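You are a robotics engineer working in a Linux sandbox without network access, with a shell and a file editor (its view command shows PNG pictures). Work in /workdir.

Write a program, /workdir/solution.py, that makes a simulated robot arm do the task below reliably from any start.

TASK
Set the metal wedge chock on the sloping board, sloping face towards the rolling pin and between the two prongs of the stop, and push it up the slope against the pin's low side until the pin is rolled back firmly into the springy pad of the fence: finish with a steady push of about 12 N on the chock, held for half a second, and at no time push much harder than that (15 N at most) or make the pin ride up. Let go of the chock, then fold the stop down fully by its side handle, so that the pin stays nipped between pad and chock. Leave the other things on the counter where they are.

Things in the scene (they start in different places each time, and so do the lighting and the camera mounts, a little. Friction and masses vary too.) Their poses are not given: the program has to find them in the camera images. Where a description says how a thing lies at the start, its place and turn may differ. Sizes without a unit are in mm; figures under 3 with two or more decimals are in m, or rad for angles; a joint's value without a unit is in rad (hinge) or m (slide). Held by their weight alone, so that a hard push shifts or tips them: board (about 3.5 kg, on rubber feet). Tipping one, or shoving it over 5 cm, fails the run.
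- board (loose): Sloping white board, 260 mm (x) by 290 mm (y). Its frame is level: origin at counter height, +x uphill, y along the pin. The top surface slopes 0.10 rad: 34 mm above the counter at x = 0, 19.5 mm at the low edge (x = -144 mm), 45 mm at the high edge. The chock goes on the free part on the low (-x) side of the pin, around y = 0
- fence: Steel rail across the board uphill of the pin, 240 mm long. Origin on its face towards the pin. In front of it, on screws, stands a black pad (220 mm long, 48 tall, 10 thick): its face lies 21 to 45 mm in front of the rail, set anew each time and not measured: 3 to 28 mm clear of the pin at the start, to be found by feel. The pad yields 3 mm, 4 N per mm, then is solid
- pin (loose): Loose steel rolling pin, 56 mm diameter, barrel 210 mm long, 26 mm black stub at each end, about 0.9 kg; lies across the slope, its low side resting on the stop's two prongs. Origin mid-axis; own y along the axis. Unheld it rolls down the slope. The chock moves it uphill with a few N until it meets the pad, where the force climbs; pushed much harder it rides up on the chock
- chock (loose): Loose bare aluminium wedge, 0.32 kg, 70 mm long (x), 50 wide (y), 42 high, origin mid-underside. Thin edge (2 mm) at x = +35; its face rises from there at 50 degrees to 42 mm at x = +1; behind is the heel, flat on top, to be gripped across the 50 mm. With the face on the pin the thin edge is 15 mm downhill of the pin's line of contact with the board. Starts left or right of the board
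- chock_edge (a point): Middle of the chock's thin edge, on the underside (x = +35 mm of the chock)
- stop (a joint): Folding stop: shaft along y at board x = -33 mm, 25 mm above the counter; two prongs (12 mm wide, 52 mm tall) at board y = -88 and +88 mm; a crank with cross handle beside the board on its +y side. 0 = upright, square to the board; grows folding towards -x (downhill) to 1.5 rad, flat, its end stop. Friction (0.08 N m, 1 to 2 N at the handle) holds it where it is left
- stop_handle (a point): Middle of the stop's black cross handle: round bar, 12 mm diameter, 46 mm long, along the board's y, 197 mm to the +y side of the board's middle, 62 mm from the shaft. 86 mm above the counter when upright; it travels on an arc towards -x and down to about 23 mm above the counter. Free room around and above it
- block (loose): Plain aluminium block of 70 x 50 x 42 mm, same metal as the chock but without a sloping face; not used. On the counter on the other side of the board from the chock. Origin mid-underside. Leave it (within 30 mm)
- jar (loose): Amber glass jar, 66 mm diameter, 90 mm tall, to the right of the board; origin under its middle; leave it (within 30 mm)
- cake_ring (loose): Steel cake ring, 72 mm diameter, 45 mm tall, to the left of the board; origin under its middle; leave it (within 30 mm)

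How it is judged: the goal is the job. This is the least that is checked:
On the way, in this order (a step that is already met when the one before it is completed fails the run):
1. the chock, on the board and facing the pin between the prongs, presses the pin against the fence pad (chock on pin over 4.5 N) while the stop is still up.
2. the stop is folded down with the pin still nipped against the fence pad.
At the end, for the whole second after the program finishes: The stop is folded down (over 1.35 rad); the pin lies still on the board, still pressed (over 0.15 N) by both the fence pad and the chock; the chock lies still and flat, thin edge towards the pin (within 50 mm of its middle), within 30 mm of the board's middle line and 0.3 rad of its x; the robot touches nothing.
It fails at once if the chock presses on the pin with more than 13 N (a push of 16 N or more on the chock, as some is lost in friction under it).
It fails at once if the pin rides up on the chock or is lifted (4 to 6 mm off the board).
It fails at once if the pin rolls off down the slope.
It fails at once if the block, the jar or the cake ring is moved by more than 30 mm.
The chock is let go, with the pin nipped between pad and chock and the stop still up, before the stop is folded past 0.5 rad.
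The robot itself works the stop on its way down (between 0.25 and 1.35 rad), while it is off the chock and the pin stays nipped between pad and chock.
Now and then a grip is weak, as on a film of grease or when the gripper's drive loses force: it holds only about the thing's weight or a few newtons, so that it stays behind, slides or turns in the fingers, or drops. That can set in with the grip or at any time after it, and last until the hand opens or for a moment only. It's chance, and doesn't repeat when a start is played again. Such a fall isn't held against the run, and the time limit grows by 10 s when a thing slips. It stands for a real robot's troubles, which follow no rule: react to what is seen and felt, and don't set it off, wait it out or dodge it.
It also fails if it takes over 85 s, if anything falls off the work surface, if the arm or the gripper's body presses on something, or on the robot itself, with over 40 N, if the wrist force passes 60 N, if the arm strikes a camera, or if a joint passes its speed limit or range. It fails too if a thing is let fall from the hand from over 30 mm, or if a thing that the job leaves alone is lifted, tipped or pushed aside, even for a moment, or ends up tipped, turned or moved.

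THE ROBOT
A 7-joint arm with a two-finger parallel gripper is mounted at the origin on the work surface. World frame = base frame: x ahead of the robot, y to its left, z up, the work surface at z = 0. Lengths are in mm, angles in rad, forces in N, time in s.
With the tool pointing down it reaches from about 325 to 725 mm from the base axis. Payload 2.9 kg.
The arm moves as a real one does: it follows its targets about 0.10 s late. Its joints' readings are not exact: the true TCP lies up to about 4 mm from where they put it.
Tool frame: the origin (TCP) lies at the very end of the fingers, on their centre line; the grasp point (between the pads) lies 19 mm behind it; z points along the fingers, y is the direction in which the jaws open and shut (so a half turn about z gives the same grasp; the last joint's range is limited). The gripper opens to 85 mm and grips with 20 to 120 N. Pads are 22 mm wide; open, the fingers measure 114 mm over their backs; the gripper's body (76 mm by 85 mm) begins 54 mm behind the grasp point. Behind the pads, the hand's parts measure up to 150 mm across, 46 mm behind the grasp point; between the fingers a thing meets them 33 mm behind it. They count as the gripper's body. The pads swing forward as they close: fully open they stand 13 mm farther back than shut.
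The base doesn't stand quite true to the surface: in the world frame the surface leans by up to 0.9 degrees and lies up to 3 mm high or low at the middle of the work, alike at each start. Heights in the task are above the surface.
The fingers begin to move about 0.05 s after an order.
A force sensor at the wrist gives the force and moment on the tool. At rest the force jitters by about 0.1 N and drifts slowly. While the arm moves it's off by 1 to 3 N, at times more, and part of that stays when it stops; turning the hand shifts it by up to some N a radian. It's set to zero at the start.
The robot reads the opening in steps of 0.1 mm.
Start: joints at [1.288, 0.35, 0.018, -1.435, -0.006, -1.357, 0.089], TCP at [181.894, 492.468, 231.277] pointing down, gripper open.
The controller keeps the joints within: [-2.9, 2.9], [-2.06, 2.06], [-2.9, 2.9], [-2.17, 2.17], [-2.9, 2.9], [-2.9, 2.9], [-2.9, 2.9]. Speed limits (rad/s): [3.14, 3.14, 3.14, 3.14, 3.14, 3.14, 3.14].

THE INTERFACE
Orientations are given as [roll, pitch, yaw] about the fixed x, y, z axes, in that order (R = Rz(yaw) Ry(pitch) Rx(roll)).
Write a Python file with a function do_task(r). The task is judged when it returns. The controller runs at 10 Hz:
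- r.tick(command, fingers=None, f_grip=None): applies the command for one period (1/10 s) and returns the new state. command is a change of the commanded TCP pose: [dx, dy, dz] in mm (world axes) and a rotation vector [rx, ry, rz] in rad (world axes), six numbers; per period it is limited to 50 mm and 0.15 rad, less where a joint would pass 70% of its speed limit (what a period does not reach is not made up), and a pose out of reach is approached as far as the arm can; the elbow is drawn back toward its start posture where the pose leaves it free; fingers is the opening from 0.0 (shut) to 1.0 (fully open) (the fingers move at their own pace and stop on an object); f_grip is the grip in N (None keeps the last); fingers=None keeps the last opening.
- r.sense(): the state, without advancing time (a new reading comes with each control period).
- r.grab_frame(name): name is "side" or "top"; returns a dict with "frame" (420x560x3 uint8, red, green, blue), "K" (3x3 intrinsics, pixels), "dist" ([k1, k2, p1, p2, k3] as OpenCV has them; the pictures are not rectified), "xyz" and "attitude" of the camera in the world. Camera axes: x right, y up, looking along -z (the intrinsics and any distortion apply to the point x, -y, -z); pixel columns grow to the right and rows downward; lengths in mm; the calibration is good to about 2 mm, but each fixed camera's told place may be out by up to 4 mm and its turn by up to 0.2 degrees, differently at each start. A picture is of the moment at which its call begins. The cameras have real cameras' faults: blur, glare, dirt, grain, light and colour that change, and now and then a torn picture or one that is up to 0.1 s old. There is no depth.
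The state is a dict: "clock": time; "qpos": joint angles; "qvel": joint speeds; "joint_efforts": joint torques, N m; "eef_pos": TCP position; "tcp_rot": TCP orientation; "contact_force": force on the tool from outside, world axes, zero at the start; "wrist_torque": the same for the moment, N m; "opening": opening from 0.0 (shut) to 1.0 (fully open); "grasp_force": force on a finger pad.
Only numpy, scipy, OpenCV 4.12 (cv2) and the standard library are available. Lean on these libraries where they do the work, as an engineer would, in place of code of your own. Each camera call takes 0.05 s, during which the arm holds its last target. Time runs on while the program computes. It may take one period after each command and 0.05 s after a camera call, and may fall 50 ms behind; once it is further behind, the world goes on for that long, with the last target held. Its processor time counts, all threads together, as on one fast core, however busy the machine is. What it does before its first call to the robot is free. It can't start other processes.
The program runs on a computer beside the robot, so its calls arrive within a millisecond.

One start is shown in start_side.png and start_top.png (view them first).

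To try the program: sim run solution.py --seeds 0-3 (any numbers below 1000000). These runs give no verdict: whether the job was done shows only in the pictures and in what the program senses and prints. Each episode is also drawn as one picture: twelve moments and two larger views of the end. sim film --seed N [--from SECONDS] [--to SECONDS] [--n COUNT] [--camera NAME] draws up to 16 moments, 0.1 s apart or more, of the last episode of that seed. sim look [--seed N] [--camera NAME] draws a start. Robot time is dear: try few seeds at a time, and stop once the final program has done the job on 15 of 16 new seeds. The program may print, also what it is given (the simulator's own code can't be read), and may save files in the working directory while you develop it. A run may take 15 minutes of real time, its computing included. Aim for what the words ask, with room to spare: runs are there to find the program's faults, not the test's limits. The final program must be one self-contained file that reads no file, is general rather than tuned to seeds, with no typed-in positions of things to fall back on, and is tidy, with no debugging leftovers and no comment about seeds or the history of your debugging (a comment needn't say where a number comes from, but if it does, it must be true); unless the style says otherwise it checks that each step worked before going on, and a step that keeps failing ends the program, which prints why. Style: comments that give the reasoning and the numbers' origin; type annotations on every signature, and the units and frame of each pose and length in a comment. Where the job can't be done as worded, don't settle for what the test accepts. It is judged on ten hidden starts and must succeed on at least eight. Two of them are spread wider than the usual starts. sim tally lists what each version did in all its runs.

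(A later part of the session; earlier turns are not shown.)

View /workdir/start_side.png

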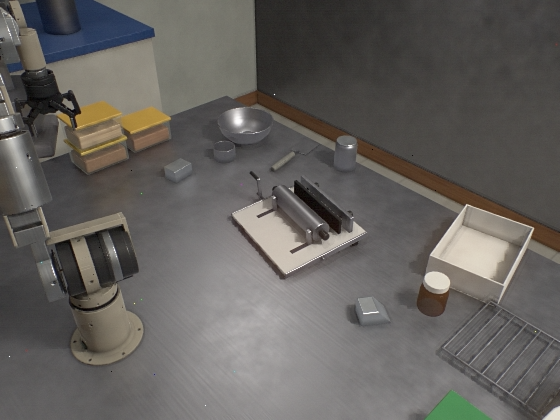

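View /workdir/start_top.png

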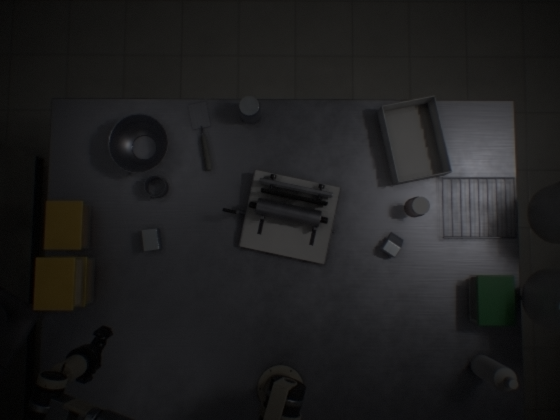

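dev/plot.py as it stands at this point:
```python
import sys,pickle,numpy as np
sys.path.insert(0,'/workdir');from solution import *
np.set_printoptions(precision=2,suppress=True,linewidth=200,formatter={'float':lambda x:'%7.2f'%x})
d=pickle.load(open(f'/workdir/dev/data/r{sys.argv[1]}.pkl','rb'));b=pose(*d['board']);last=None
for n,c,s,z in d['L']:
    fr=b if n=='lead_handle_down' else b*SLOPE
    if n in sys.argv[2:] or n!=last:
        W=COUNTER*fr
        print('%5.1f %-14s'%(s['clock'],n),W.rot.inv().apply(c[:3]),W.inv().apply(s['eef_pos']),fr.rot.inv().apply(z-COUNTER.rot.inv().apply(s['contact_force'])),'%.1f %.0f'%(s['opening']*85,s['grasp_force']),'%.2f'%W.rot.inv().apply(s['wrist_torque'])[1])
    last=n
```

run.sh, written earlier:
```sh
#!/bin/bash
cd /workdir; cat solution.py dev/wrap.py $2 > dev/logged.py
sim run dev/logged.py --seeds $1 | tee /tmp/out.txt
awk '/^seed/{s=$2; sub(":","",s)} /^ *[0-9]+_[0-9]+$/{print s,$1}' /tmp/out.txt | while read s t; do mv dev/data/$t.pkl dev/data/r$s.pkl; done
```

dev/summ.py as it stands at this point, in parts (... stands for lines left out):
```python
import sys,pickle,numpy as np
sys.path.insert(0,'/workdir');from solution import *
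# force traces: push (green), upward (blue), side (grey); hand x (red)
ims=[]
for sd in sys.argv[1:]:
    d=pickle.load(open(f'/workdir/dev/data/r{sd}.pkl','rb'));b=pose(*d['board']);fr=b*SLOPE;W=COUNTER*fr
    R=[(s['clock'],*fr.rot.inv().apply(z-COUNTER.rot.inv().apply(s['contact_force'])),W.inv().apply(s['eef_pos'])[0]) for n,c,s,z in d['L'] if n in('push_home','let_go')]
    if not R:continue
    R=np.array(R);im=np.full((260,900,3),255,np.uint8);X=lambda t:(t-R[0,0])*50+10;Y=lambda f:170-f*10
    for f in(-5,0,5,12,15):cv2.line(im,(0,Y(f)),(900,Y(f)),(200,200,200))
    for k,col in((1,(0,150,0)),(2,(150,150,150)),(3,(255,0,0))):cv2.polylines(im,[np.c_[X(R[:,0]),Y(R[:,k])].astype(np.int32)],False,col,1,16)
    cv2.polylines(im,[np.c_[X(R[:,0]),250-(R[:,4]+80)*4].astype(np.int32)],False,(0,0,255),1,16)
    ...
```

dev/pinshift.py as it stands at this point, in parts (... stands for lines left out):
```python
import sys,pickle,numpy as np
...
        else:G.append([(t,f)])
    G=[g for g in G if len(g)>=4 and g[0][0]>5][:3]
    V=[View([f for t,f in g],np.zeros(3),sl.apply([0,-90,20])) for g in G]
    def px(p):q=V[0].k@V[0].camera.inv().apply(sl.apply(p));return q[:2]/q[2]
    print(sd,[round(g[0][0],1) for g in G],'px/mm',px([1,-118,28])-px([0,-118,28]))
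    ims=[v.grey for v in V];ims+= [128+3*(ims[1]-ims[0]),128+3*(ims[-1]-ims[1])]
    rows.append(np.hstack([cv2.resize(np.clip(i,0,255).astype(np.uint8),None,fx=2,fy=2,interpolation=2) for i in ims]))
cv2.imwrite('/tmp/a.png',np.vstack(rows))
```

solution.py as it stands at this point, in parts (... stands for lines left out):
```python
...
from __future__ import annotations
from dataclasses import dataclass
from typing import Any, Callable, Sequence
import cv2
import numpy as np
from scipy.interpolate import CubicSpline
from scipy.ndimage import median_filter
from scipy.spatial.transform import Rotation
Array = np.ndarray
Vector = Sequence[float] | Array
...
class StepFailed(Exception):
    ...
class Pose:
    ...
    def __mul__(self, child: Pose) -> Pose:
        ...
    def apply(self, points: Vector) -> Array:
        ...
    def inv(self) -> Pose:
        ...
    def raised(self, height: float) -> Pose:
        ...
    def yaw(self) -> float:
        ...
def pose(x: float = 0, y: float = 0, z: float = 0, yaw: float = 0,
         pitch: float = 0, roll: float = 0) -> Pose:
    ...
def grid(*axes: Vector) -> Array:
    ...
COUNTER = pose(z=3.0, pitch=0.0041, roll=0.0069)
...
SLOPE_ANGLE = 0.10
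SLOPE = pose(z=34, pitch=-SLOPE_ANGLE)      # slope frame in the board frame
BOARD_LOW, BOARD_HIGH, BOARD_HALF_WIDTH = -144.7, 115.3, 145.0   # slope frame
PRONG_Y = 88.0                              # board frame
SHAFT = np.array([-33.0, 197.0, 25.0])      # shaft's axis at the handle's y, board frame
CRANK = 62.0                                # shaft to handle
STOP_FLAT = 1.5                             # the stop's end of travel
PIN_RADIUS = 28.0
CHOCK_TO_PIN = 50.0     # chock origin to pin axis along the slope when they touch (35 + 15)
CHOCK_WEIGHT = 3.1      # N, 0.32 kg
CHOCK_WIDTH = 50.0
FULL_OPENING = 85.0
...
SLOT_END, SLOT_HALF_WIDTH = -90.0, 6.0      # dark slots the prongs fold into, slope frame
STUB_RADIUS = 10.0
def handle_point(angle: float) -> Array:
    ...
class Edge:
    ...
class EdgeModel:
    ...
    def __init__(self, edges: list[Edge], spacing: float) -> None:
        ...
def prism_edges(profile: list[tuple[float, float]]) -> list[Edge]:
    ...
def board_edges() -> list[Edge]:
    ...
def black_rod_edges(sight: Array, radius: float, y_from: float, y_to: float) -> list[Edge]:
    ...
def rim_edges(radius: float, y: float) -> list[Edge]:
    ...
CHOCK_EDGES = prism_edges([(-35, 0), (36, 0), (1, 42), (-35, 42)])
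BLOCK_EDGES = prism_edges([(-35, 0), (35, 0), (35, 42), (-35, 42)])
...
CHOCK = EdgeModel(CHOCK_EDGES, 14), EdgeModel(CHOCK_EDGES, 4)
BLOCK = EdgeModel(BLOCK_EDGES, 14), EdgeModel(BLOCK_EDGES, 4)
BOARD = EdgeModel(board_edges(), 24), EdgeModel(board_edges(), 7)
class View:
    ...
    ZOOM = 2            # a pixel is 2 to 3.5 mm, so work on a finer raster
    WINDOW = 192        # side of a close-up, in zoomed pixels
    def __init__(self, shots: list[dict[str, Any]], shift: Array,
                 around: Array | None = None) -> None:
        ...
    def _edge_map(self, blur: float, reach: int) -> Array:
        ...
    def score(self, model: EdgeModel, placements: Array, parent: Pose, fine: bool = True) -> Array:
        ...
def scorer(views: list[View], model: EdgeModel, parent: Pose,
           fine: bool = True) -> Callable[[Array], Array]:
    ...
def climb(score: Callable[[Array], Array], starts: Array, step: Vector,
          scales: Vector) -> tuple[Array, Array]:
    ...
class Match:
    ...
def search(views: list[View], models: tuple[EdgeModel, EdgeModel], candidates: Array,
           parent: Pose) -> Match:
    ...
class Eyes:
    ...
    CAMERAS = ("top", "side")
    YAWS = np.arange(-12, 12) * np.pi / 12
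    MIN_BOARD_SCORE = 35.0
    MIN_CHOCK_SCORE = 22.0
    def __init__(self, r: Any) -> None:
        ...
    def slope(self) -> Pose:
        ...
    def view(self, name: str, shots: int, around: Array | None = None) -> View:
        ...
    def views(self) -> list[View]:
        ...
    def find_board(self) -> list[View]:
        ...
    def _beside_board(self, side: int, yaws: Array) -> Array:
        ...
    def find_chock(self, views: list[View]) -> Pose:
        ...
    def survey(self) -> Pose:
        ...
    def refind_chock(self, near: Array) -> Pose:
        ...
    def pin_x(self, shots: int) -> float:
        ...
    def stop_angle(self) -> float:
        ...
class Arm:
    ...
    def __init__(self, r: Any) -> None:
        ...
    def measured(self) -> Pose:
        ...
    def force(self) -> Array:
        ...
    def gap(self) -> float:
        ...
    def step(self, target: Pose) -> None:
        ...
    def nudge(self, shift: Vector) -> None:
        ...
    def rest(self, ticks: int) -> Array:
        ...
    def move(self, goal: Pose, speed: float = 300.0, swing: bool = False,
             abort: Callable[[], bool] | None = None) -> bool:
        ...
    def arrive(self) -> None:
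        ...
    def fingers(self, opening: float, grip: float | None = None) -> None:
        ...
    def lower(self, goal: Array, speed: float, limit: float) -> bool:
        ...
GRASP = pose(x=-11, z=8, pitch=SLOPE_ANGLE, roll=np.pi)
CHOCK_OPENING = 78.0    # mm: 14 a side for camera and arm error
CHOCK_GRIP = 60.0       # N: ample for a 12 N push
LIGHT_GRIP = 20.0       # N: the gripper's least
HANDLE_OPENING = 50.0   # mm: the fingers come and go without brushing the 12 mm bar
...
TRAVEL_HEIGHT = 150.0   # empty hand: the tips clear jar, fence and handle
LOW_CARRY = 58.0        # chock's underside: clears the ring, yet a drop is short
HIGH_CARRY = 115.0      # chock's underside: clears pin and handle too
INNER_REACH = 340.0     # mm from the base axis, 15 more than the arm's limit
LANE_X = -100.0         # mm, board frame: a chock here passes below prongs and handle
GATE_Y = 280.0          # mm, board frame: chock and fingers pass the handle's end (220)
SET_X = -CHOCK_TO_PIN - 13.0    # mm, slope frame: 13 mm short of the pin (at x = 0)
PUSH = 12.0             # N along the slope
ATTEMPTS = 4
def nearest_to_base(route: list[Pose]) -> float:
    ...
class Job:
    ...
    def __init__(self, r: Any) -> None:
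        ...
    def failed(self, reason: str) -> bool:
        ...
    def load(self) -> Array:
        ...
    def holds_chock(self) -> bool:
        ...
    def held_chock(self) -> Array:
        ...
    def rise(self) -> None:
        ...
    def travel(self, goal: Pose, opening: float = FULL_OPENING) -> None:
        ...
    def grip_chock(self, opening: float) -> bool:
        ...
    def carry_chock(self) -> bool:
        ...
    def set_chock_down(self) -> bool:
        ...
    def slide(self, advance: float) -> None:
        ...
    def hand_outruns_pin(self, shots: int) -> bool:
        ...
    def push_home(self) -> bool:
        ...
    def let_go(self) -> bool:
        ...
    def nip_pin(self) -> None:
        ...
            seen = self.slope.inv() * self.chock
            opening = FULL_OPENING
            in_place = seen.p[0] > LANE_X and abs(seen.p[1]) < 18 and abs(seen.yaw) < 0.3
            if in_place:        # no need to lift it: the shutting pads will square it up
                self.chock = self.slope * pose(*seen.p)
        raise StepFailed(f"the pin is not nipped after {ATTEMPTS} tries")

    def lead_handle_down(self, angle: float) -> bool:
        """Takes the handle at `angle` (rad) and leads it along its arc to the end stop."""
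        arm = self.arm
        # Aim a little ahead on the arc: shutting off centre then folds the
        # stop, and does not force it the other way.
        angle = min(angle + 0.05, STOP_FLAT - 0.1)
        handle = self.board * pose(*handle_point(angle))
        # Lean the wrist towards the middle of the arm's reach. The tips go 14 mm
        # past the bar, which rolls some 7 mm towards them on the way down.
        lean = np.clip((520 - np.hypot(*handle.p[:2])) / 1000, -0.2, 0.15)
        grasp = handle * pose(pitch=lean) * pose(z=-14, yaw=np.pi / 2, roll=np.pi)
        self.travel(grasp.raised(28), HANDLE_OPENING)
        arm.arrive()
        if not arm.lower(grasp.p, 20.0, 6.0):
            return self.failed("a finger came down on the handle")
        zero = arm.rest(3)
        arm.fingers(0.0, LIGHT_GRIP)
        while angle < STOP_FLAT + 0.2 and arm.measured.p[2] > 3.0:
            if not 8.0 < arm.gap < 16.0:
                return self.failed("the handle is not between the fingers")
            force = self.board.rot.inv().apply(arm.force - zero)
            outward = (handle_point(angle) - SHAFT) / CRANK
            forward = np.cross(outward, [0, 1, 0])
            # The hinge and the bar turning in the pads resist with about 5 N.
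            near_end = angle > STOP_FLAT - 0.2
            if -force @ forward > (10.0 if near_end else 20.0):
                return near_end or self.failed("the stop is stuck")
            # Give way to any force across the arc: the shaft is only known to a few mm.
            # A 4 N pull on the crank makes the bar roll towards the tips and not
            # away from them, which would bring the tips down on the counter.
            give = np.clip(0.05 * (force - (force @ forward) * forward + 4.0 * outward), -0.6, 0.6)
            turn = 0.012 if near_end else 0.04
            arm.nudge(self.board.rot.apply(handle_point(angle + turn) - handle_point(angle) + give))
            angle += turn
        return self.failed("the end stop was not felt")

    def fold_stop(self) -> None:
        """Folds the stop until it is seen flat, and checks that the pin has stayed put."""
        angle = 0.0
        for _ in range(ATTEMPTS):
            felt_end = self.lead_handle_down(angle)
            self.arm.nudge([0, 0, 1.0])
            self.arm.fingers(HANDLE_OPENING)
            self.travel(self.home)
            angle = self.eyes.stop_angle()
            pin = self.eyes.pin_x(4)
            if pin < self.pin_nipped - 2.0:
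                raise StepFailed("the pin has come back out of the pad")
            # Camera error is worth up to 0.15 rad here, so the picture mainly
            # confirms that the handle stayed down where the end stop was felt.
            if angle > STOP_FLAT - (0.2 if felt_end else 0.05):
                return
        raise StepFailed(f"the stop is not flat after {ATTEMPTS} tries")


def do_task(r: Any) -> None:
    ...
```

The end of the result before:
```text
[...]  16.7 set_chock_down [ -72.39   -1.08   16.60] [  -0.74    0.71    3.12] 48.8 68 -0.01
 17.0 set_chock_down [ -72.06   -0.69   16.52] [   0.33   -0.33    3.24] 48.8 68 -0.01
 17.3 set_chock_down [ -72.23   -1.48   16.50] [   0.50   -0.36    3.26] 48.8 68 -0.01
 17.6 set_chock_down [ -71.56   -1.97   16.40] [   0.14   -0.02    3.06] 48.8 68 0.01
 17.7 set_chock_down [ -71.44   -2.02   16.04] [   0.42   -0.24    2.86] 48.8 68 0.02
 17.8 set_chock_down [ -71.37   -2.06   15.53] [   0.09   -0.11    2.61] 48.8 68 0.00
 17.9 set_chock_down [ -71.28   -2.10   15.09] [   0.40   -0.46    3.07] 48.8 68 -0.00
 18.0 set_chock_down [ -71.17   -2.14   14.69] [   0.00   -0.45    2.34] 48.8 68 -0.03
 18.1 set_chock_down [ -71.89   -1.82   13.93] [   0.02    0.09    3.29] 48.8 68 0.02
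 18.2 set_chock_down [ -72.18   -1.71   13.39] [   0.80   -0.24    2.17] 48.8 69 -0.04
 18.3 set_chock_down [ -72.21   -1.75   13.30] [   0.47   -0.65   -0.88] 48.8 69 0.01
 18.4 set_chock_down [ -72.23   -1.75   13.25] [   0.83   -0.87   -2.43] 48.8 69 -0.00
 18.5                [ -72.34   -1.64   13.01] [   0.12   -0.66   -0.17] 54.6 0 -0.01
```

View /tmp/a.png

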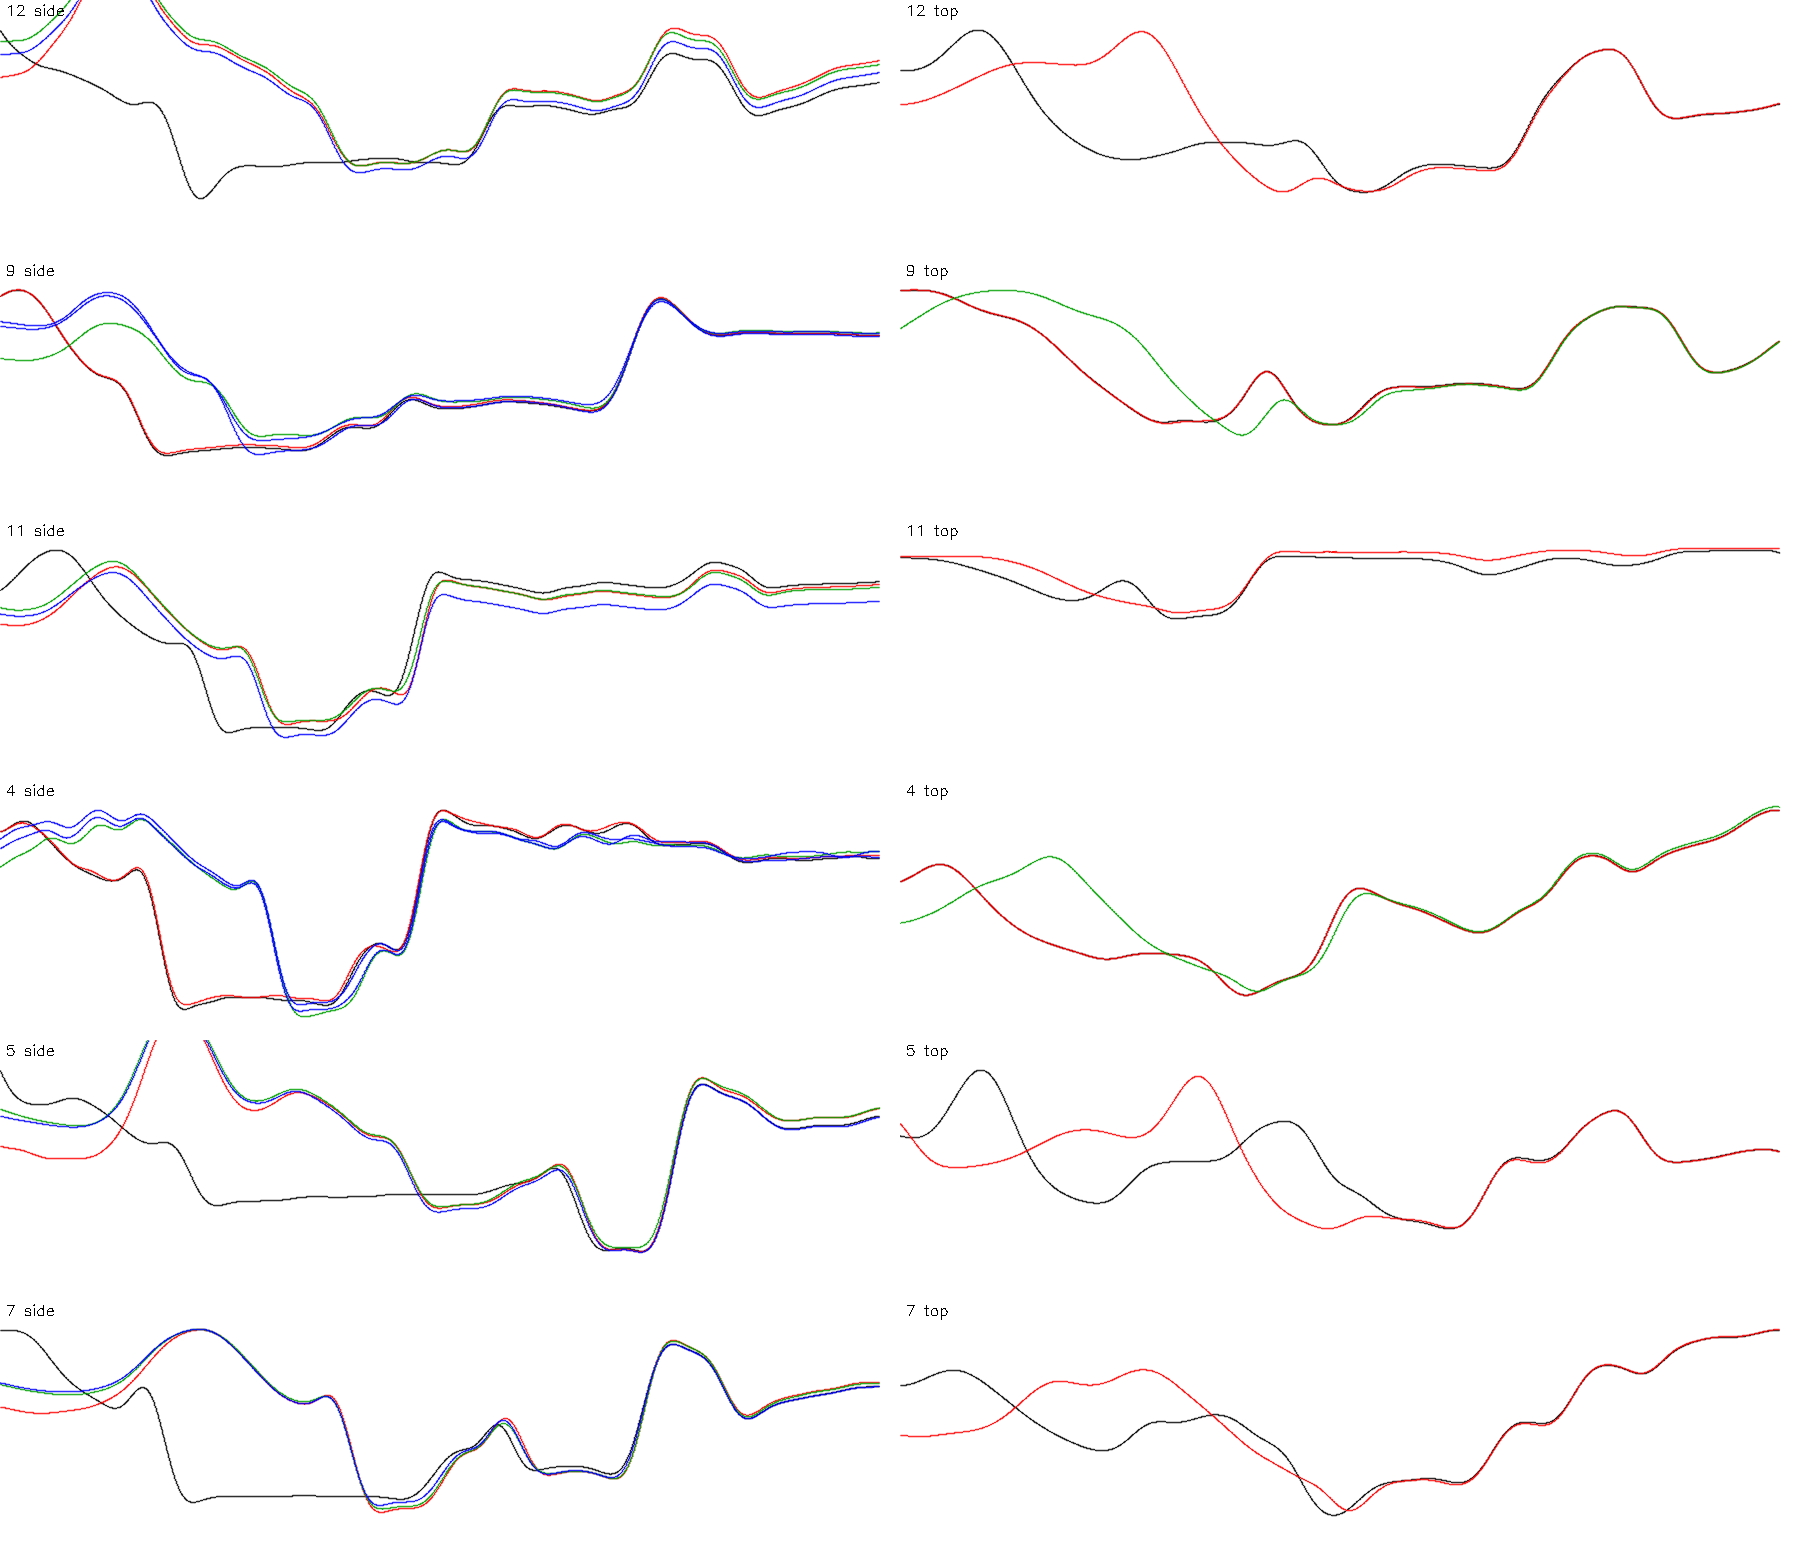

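```bash
cd /workdir; md5sum solution.py; dev/run.sh 100-107 | grep -v drawn; python3 dev/course.py $(seq 100 107); python3 dev/summ.py $(seq 100 107)
cat > dev/ends.py <<'E'
import sys,pickle,numpy as np
sys.path.insert(0,'/workdir');from solution import *
ims=[]
for sd in sys.argv[1:]:
    d=pickle.load(open(f'/workdir/dev/data/r{sd}.pkl','rb'));b=pose(*d['board']);View.WINDOW=250;r=[]
    for cam in('top','side'):
        g=View([f for t,n,f in d['F'] if n==cam][-3:],np.zeros(3),b.apply([-20,35,40])).grey
        r.append(cv2.normalize(np.maximum(g,0)**.8,None,0,255,32).astype(np.uint8))
    im=np.hstack(r);cv2.putText(im,sd,(5,20),0,.7,255,2);ims.append(im)
    L=[s for n,c,s,z in d['L'] if n=='lead_handle_down'];print(sd,b.p.round(),round(b.yaw,2),'handle end tcp z %.1f'%COUNTER.inv().apply(L[-1]['eef_pos'])[2])
cv2.imwrite('/tmp/a.png',np.vstack([np.hstack(ims[i:i+4]) for i in range(0,len(ims),4)]))
E
python3 dev/ends.py $(seq 100 107)
```

View /tmp/f.png

View /tmp/a.png

```text
605d7748e75fe365b4c523aa90436b94  solution.py
seed 100: ran (45.42 s, 1.52 s of it while the program computed)
  peaks (forces smoothed over 0.04 s; joint_speed as a share of its limit): {'wrist_N': 14.44, 'joint_speed': 0.29}
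  printed:
    Done: the pin is nipped and the stop is folded.
    1799219603644_4898
seed 101: ran (47.05 s, 1.35 s of it while the program computed)
  peaks (forces smoothed over 0.04 s; joint_speed as a share of its limit): {'wrist_N': 15.33, 'joint_speed': 0.37}
  printed:
    Done: the pin is nipped and the stop is folded.
    1799219606110_5768
seed 102: stopped at 95.03 s: the program stopped with an error, or used up its computing time (95.03 s, 2.68 s of it while the program computed)
  peaks (forces smoothed over 0.04 s; joint_speed as a share of its limit): {'wrist_N': 15.7, 'joint_speed': 0.35}
  printed:
    Traceback (most recent call last):
      File "/workdir/dev/logged.py", line 805, in do_task
        pickle.dump(dict(L=L,F=Fr,board=(*b.p,b.yaw)),open('/workdir/dev/data/%s.pkl'%tag,'wb'))
        ~~~~~~~~~~~^^^^^^^^^^^^^^^^^^^^^^^^^^^^^^^^^^^^^^^^^^^^^^^^^^^^^^^^^^^^^^^^^^^^^^^^^^^^^
    OSError: [Errno 27] File too large
    17.6 s: the chock slid or turned in the fingers.
    36.0 s: the chock slid back in the fingers.
    51.0 s: the chock slid back in the fingers.
    Done: the pin is nipped and the stop is folded.
    1799219686389_5411
seed 103: ran (59.24 s, 2.44 s of it while the program computed)
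  peaks (forces smoothed over 0.04 s; joint_speed as a share of its limit): {'wrist_N': 16.82, 'joint_speed': 0.34}
  printed:
    19.4 s: the chock slid or turned in the fingers.
    Done: the pin is nipped and the stop is folded.
    1799219622587_5792
seed 104: ran (45.6 s, 1.4 s of it while the program computed)
  peaks (forces smoothed over 0.04 s; joint_speed as a share of its limit): {'wrist_N': 15.64, 'joint_speed': 0.32}
  printed:
    Done: the pin is nipped and the stop is folded.
    1799219662910_5691
seed 105: ran (47.27 s, 1.57 s of it while the program computed)
  peaks (forces smoothed over 0.04 s; joint_speed as a share of its limit): {'wrist_N': 14.31, 'joint_speed': 0.34}
  printed:
    Done: the pin is nipped and the stop is folded.
    1799219674572_6306
seed 106: ran (55.38 s, 1.68 s of it while the program computed)
  peaks (forces smoothed over 0.04 s; joint_speed as a share of its limit): {'wrist_N': 16.07, 'joint_speed': 0.32}
  printed:
    16.8 s: the chock slid or turned in the fingers.
    Done: the pin is nipped and the stop is folded.
    1799219689633_6107
seed 107: ran (71.33 s, 3.48 s of it while the program computed)
  peaks (forces smoothed over 0.04 s; joint_speed as a share of its limit): {'wrist_N': 11.2, 'joint_speed': 0.38}
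  printed:
    24.9 s: the chock slid back in the fingers.
    38.4 s: the chock is not between the fingers.
    51.7 s: the chock is not between the fingers.
    65.0 s: the chock is not between the fingers.
    Stopped: the pin is not nipped after 4 tries.
    1799219748316_6030
8 run
100 pad side 1.00(0.96) 0.60(0.96) 0.60(0.98) | pin -0.30 -0.35 | pad top 0.50(1.00)
101 pad side 0.65(0.99) 0.55(0.99) 0.50(1.00) | pin -0.05 -0.15 | pad top 0.65(1.00)
100 [490.  49.   0.] -0.14 handle end tcp z 18.4
101 [577. -30.   0.] 0.06 handle end tcp z 10.6
Traceback (most recent call last):
  File "/workdir/dev/course.py", line 5, in <module>
    d=pickle.load(open(f'/workdir/dev/data/r{sd}.pkl','rb'));b=pose(*d['board']);sl=b*SLOPE
_pickle.UnpicklingError: pickle data was truncated
Traceback (most recent call last):
  File "/workdir/dev/summ.py", line 6, in <module>
    d=pickle.load(open(f'/workdir/dev/data/r{sd}.pkl','rb'));b=pose(*d['board']);fr=b*SLOPE;W=COUNTER*fr
_pickle.UnpicklingError: pickle data was truncated
Traceback (most recent call last):
  File "/workdir/dev/ends.py", line 5, in <module>
    d=pickle.load(open(f'/workdir/dev/data/r{sd}.pkl','rb'));b=pose(*d['board']);View.WINDOW=250;r=[]
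_pickle.UnpicklingError: pickle data was truncated
```

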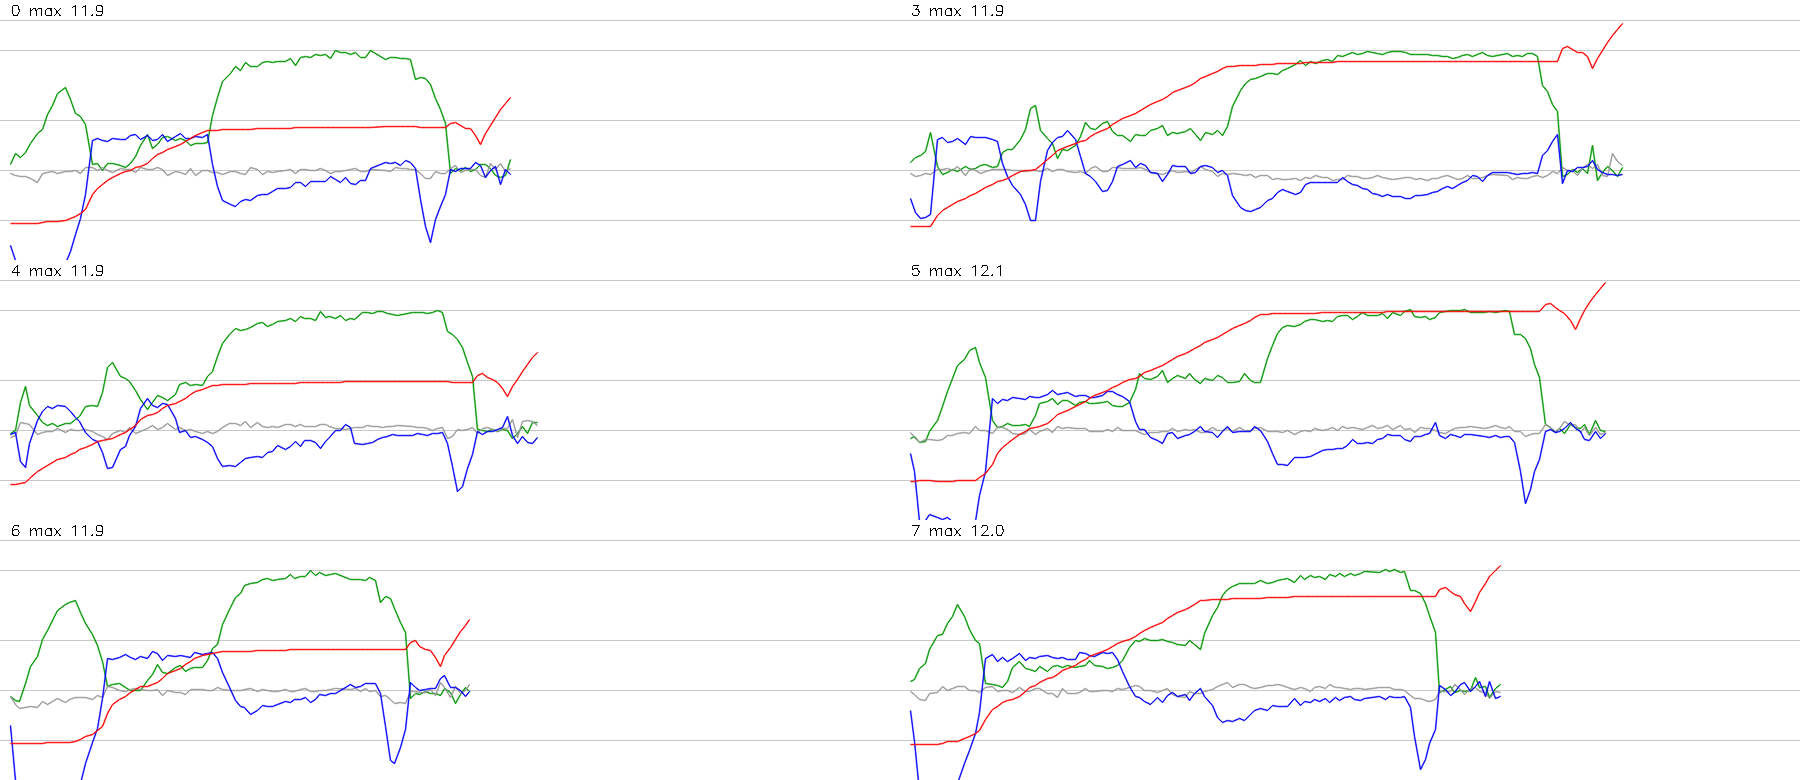

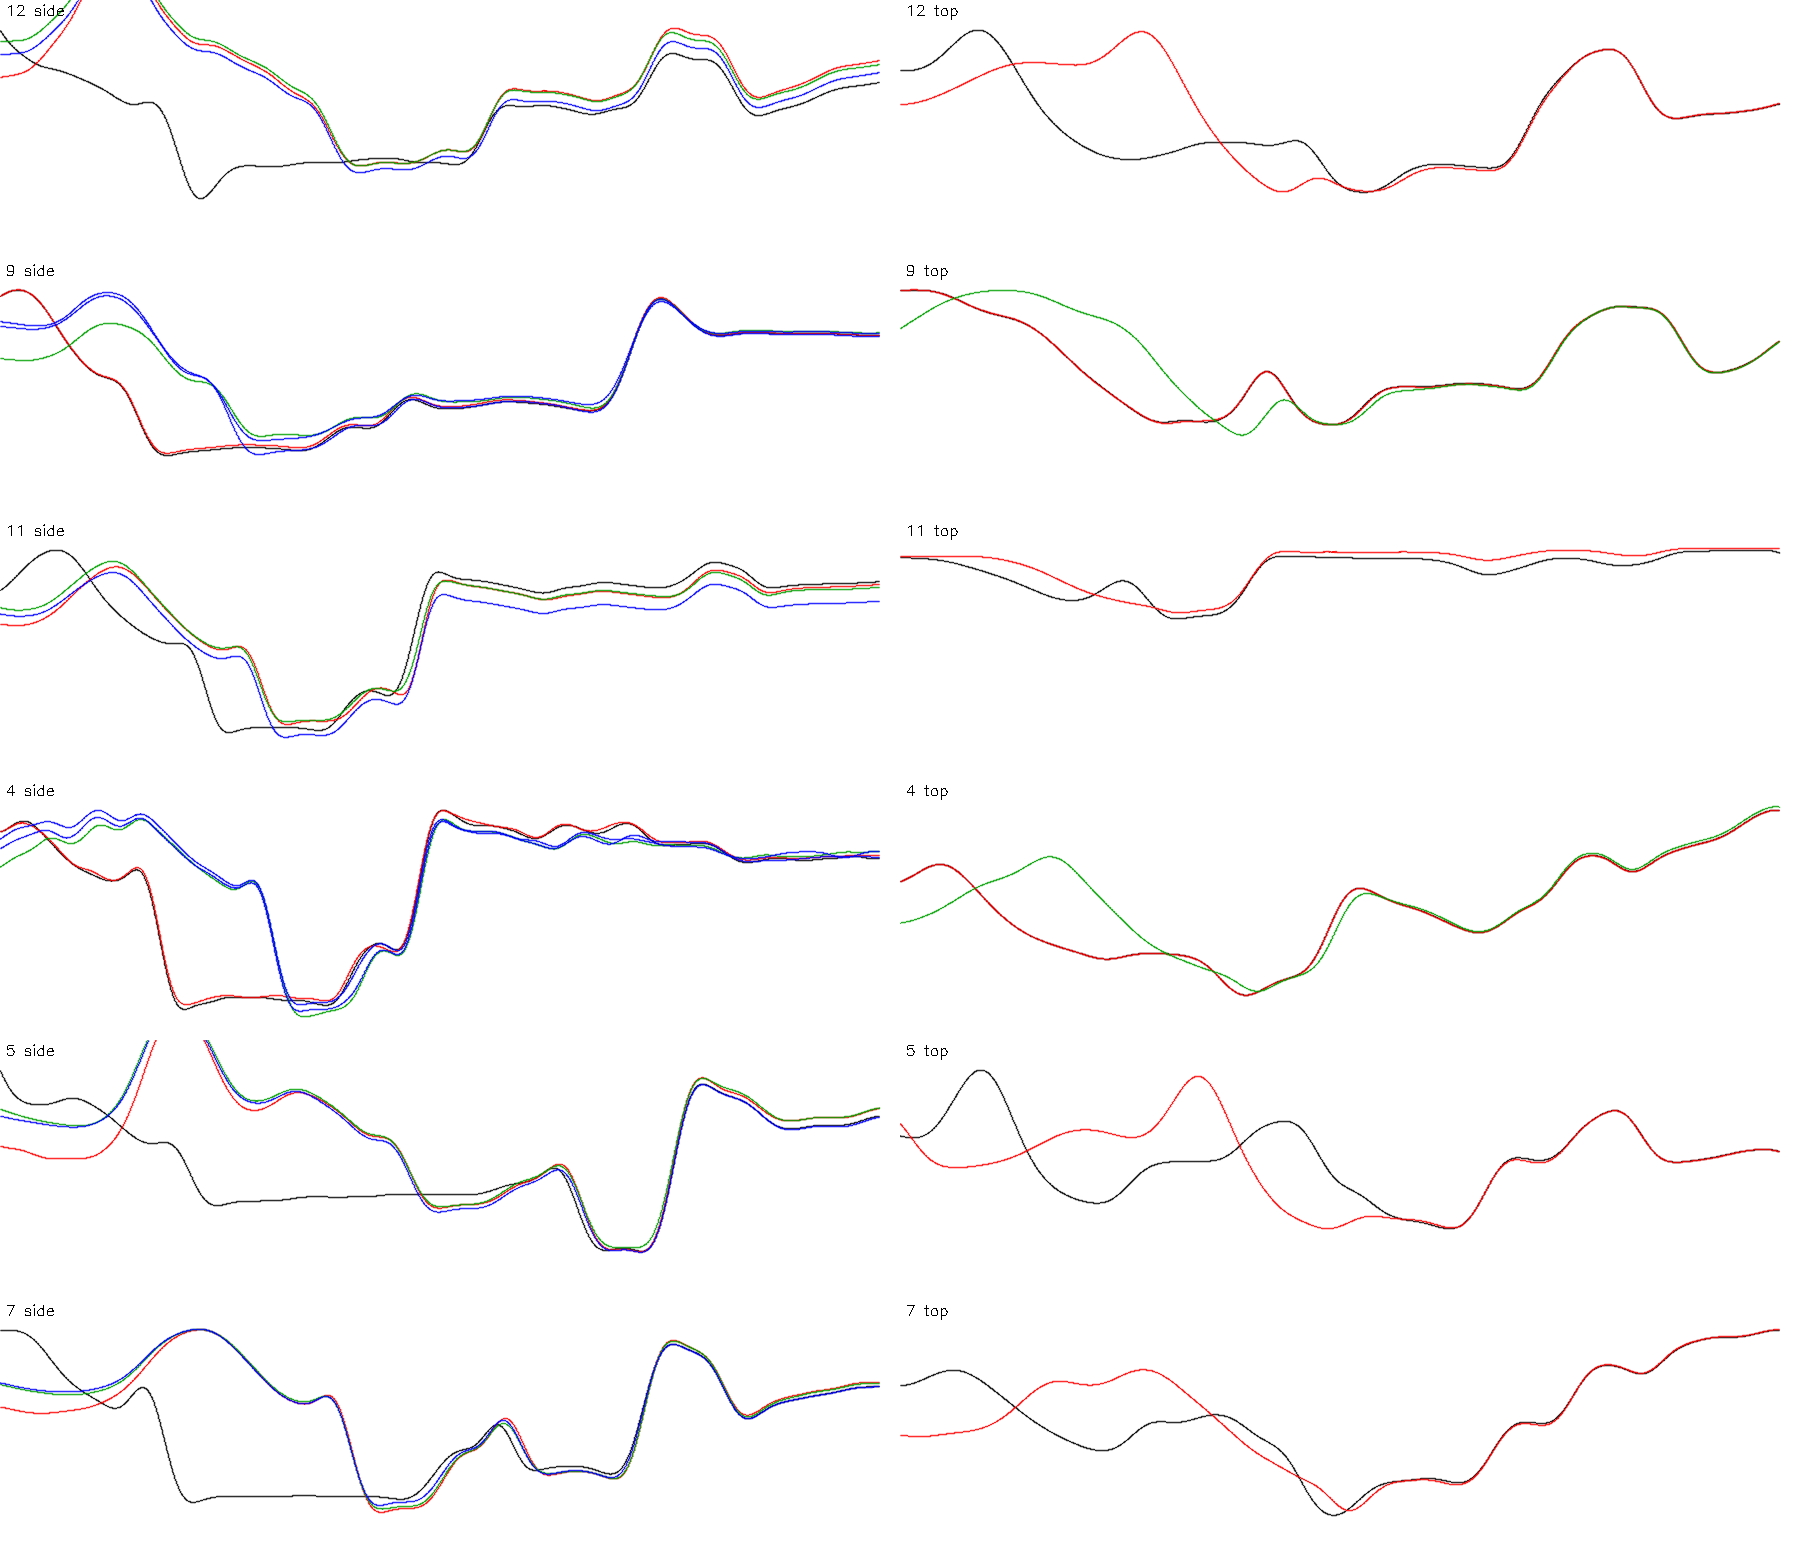

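```bash
cd /workdir; python3 dev/course.py 103 104 105 106; for s in 100 101 103 104 105 106 107; do echo == $s; python3 dev/plot.py $s set_chock_down | grep set_chock | tail -3| cut -c1-6,47-; done; echo; python3 dev/plot.py 107 push_home grip_chock| awk '($1>17 && $1<25.2 && NR%3==0) || ($1>36.5 && $1<38.5)' | cut -c1-20,47-; ls -t pics | head -8;  python3 - <<'E'
import pickle,numpy as np
for s in (9,100,101,103,104,105,106,107):
    d=pickle.load(open(f'/workdir/dev/data/r{s}.pkl','rb'));L=[x for x in d['L'] if x[0] in('carry_chock','set_chock_down')]
    print(s,np.round(d['board'],2),L[0][2]['eef_pos'].round(),' '.join('%.0f'%x[2]['grasp_force'] for x in L[::3]))
E
```

```bash
cd /workdir; cp pics/film_*_107.png /tmp/p107.png; cp pics/film_*_102.png /tmp/p102.png
```

View /tmp/p107.png

View /tmp/p102.png

```text
103 pad side 1.10(0.74) 0.80(0.58) 0.55(0.71) | pin -0.30 -0.40 | pad top 0.90(0.99)
104 pad side 0.75(1.00) 0.50(0.99) 0.45(1.00) | pin -0.25 -0.30 | pad top 0.55(1.00)
105 pad side 0.40(0.97) 0.05(0.94) 0.00(0.98) | pin -0.15 -0.20 | pad top 0.55(0.99)
106 pad side 0.65(1.00) 0.35(1.00) 0.55(1.00) | pin -0.20 -0.25 | pad top 0.85(1.00)
== 100
 17.9  [ -72.21   -1.18   10.44] [  -0.00    0.12    2.11] 48.9 64 0.05
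 18.0  [ -72.18   -1.19   10.38] [   0.85    0.30   -2.39] 48.9 64 0.29
 18.1  [ -72.17   -1.19   10.36] [   1.70    0.43   -4.58] 48.9 65 0.45
== 101
 18.8  [ -71.72   -1.40   10.77] [   0.37    0.01    2.42] 48.9 64 0.06
 18.9  [ -71.71   -1.41   10.71] [  -0.12   -0.27   -0.54] 48.9 64 0.08
 19.0  [ -71.70   -1.41   10.68] [  -0.02   -0.31   -1.79] 48.9 64 0.16
== 103
 19.2  [ -71.22   -1.55   12.50] [   0.25   -0.58    2.97] 48.9 62 0.05
 19.3  [ -71.15   -1.55   12.29] [   0.43   -0.77    0.59] 48.9 63 0.17
 19.4  [ -71.13   -1.55   12.25] [   0.76   -1.10   -0.39] 48.9 63 0.22
== 104
 17.4  [ -72.32   -1.21   10.53] [   0.28   -0.09    1.82] 48.9 64 0.09
 17.5  [ -72.32   -1.22   10.49] [   0.91   -0.33   -1.46] 48.9 64 0.26
 17.6  [ -72.31   -1.22   10.47] [   1.78    0.00   -3.67] 48.9 65 0.45
== 105
 18.0  [ -72.35   -1.34   10.61] [   0.35   -0.25    1.56] 48.9 64 0.07
 18.1  [ -72.32   -1.34   10.55] [   0.89    0.13   -1.31] 48.9 65 0.30
 18.2  [ -72.31   -1.35   10.53] [   1.30   -0.39   -2.68] 48.9 65 0.39
== 106
 16.6  [ -71.64   -1.19   11.97] [   0.21   -0.10    2.88] 48.9 64 -0.02
 16.7  [ -71.93   -1.23   11.11] [   0.22   -0.54    0.50] 48.9 65 0.06
 16.8  [ -71.90   -1.22   11.06] [   0.73   -0.31   -2.95] 48.9 65 0.24
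== 107
 18.7  [ -72.57   -1.43   10.08] [   0.30   -0.25    3.40] 49.2 44 -0.01
 18.8  [ -72.55   -1.44    9.91] [   0.39   -0.33    0.27] 49.2 44 0.08
 18.9  [ -72.55   -1.44    9.90] [   0.38   -0.24   -0.66] 49.2 45 0.13

 19.2 push_home      [ -72.51   -1.51    9.69] [   1.26   -0.13   -5.21] 49.2 45 0.25
 19.5 push_home      [ -70.13   -1.71    9.52] [   0.77   -0.60    2.07] 49.2 45 0.11
 19.8 push_home      [ -67.14   -1.63   10.07] [   0.16   -0.17    3.10] 49.2 45 -0.01
 20.2 push_home      [ -64.99   -1.61   10.06] [   0.24   -0.01    2.84] 49.2 45 -0.01
 20.5 push_home      [ -62.81   -1.46    9.85] [   0.51   -0.32    3.00] 49.2 45 -0.01
 20.8 push_home      [ -60.68   -1.34    9.58] [   0.53    0.31    3.10] 49.2 45 0.00
 21.2 push_home      [ -58.82   -1.57    9.55] [   1.88   -0.04   -0.20] 49.2 45 0.33
 21.5 push_home      [ -57.52   -1.71    9.43] [   4.30   -0.83   -2.36] 49.2 45 0.76
 21.8 push_home      [ -54.70   -2.16    9.31] [   2.94   -0.75    1.01] 49.2 45 0.52
 22.1 push_home      [ -52.73   -2.58    9.36] [   3.04   -0.26    2.06] 49.2 45 0.45
 22.5 push_home      [ -50.48   -2.30    9.39] [   2.69    0.52    1.11] 49.2 45 0.48
 22.8 push_home      [ -48.16   -1.67    9.36] [   4.05    0.96   -0.01] 49.2 45 0.62
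 23.1 push_home      [ -46.18   -1.42    9.30] [   4.62    0.43   -1.47] 49.2 45 0.79
 23.5 push_home      [ -43.92   -1.21    9.24] [   4.36    0.39   -0.74] 49.2 44 0.76
 23.8 push_home      [ -41.67   -1.09    9.24] [   4.00    0.35   -0.15] 49.2 44 0.67
 24.1 push_home      [ -39.51   -1.15    9.25] [   2.84   -0.28    0.46] 49.2 44 0.55
 24.5 push_home      [ -37.60   -1.15    9.29] [   4.33   -0.59   -0.25] 49.2 43 0.73
 24.8 push_home      [ -35.45   -1.15    9.32] [   4.39   -1.08    0.36] 49.2 42 0.71
 36.6 grip_chock     [-116.64  101.08   14.27] [  -2.29   -0.10   -0.11] 85.0 0 0.07
 36.7 grip_chock     [-116.82  101.12   12.37] [  -2.58   -0.53   -0.34] 85.0 0 0.08
 36.8 grip_chock     [-117.09  101.16   10.82] [  -2.27   -0.45   -0.05] 85.0 0 0.10
 36.9 grip_chock     [-117.00  101.20   10.55] [  -1.93   -0.90    0.20] 85.0 0 0.08
 37.0 grip_chock     [-116.99  101.25   10.51] [  -1.77   -0.87    0.06] 85.0 0 0.07
 37.1 grip_chock     [-117.17  100.70   10.57] [  -1.83   -0.32    0.21] 85.0 0 0.08
 37.2 grip_chock     [-117.30  100.38   10.60] [  -2.04   -0.42   -0.13] 85.0 0 0.07
 37.3 grip_chock     [-117.34  100.44   10.59] [  -1.77   -0.61   -0.17] 85.0 0 0.09
 37.4 grip_chock     [-117.36  100.58   10.58] [   0.11    0.03   -0.11] 79.5 0 0.08
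 37.5 grip_chock     [-117.38  100.72   10.55] [   0.12   -0.33   -0.18] 66.0 0 0.08
 37.6 grip_chock     [-117.41  100.80   10.54] [  -0.23   -0.15    0.02] 51.4 0 0.08
 37.7 grip_chock     [-117.44  100.85   10.52] [  -0.14   -0.01    0.09] 35.9 0 0.07
 37.8 grip_chock     [-117.47  100.86   10.51] [  -0.12   -0.04    0.16] 20.1 0 0.09
 37.9 grip_chock     [-117.51  100.87   10.49] [  -0.47   -0.17   -0.08] 4.6 0 0.10
 38.0 grip_chock     [-117.54  100.86   10.48] [   0.04    0.04   -0.14] 0.0 0 0.08
 38.1 grip_chock     [-117.58  100.86   10.46] [   0.08   -0.08    0.12] 0.0 0 0.08
 38.2 grip_chock     [-117.62  100.85   10.45] [  -0.05    0.11   -0.09] 0.0 0 0.09
 38.3 grip_chock     [-117.65  100.85   10.44] [  -0.23    0.07    0.01] 0.0 0 0.08
 38.4 grip_chock     [-117.68  100.85   10.42] [  -0.09    0.00   -0.31] 0.0 0 0.10
film_53_107.png
film_53_106.png
film_53_105.png
film_53_104.png
film_53_103.png
film_53_102.png
film_53_101.png
film_53_100.png
9 [ 5.5675e+02 -1.5950e+02  0.0000e+00  1.7000e-01] [479. 404.  14.] 64 63 63 63 63 63 63 63 63 63 63 63 68 68 68 68 68 68 68 68 68 68 68 68 68 68 68 68 68 69
100 [ 4.8988e+02  4.8880e+01  0.0000e+00 -1.4000e-01] [447. 389.  14.] 65 64 64 64 64 64 64 64 64 64 64 64 64 64 64 64 64 64 64 64 64 64 64 64 64 64 64 64 64
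101 [ 5.7688e+02 -2.9620e+01  0.0000e+00  6.0000e-02] [ 430. -368.    8.] 65 64 64 64 64 64 64 64 64 64 64 64 64 64 64 64 64 64 64 64 64 64 64 64 64 64 64 64
103 [ 5.7925e+02 -1.8000e+01  0.0000e+00 -2.0000e-02] [ 423. -369.   10.] 64 62 62 62 62 62 62 62 62 62 62 62 62 62 62 62 62 62 62 62 62 62 62 62 62 62
104 [ 5.6912e+02  7.8800e+00  0.0000e+00 -7.0000e-02] [428. 394.  14.] 66 64 64 64 64 64 64 64 64 64 64 64 64 64 64 64 64 64 64 64 64 64 64 64 64 64 64 64
105 [630.62 -29.75   0.     0.  ] [433. 374.  14.] 65 64 64 64 64 64 64 64 64 64 64 64 64 64 64 64 64 64 64 64 64 64 64 64 64 64 64 64 65
106 [ 6.1075e+02  2.1120e+01  0.0000e+00 -1.0000e-02] [426. 365.  14.] 66 64 64 64 64 64 64 64 64 64 64 64 64 64 64 64 64 64 64 64 64 64 64 64 64 64 64 65
107 [ 6.030e+02 -1.165e+02  0.000e+00  1.400e-01] [417. 390.  14.] 44 43 43 43 43 43 43 43 43 44 44 44 44 44 44 44 44 44 44 44 44 44 44 44 44 44 44 44 44 44 44
```

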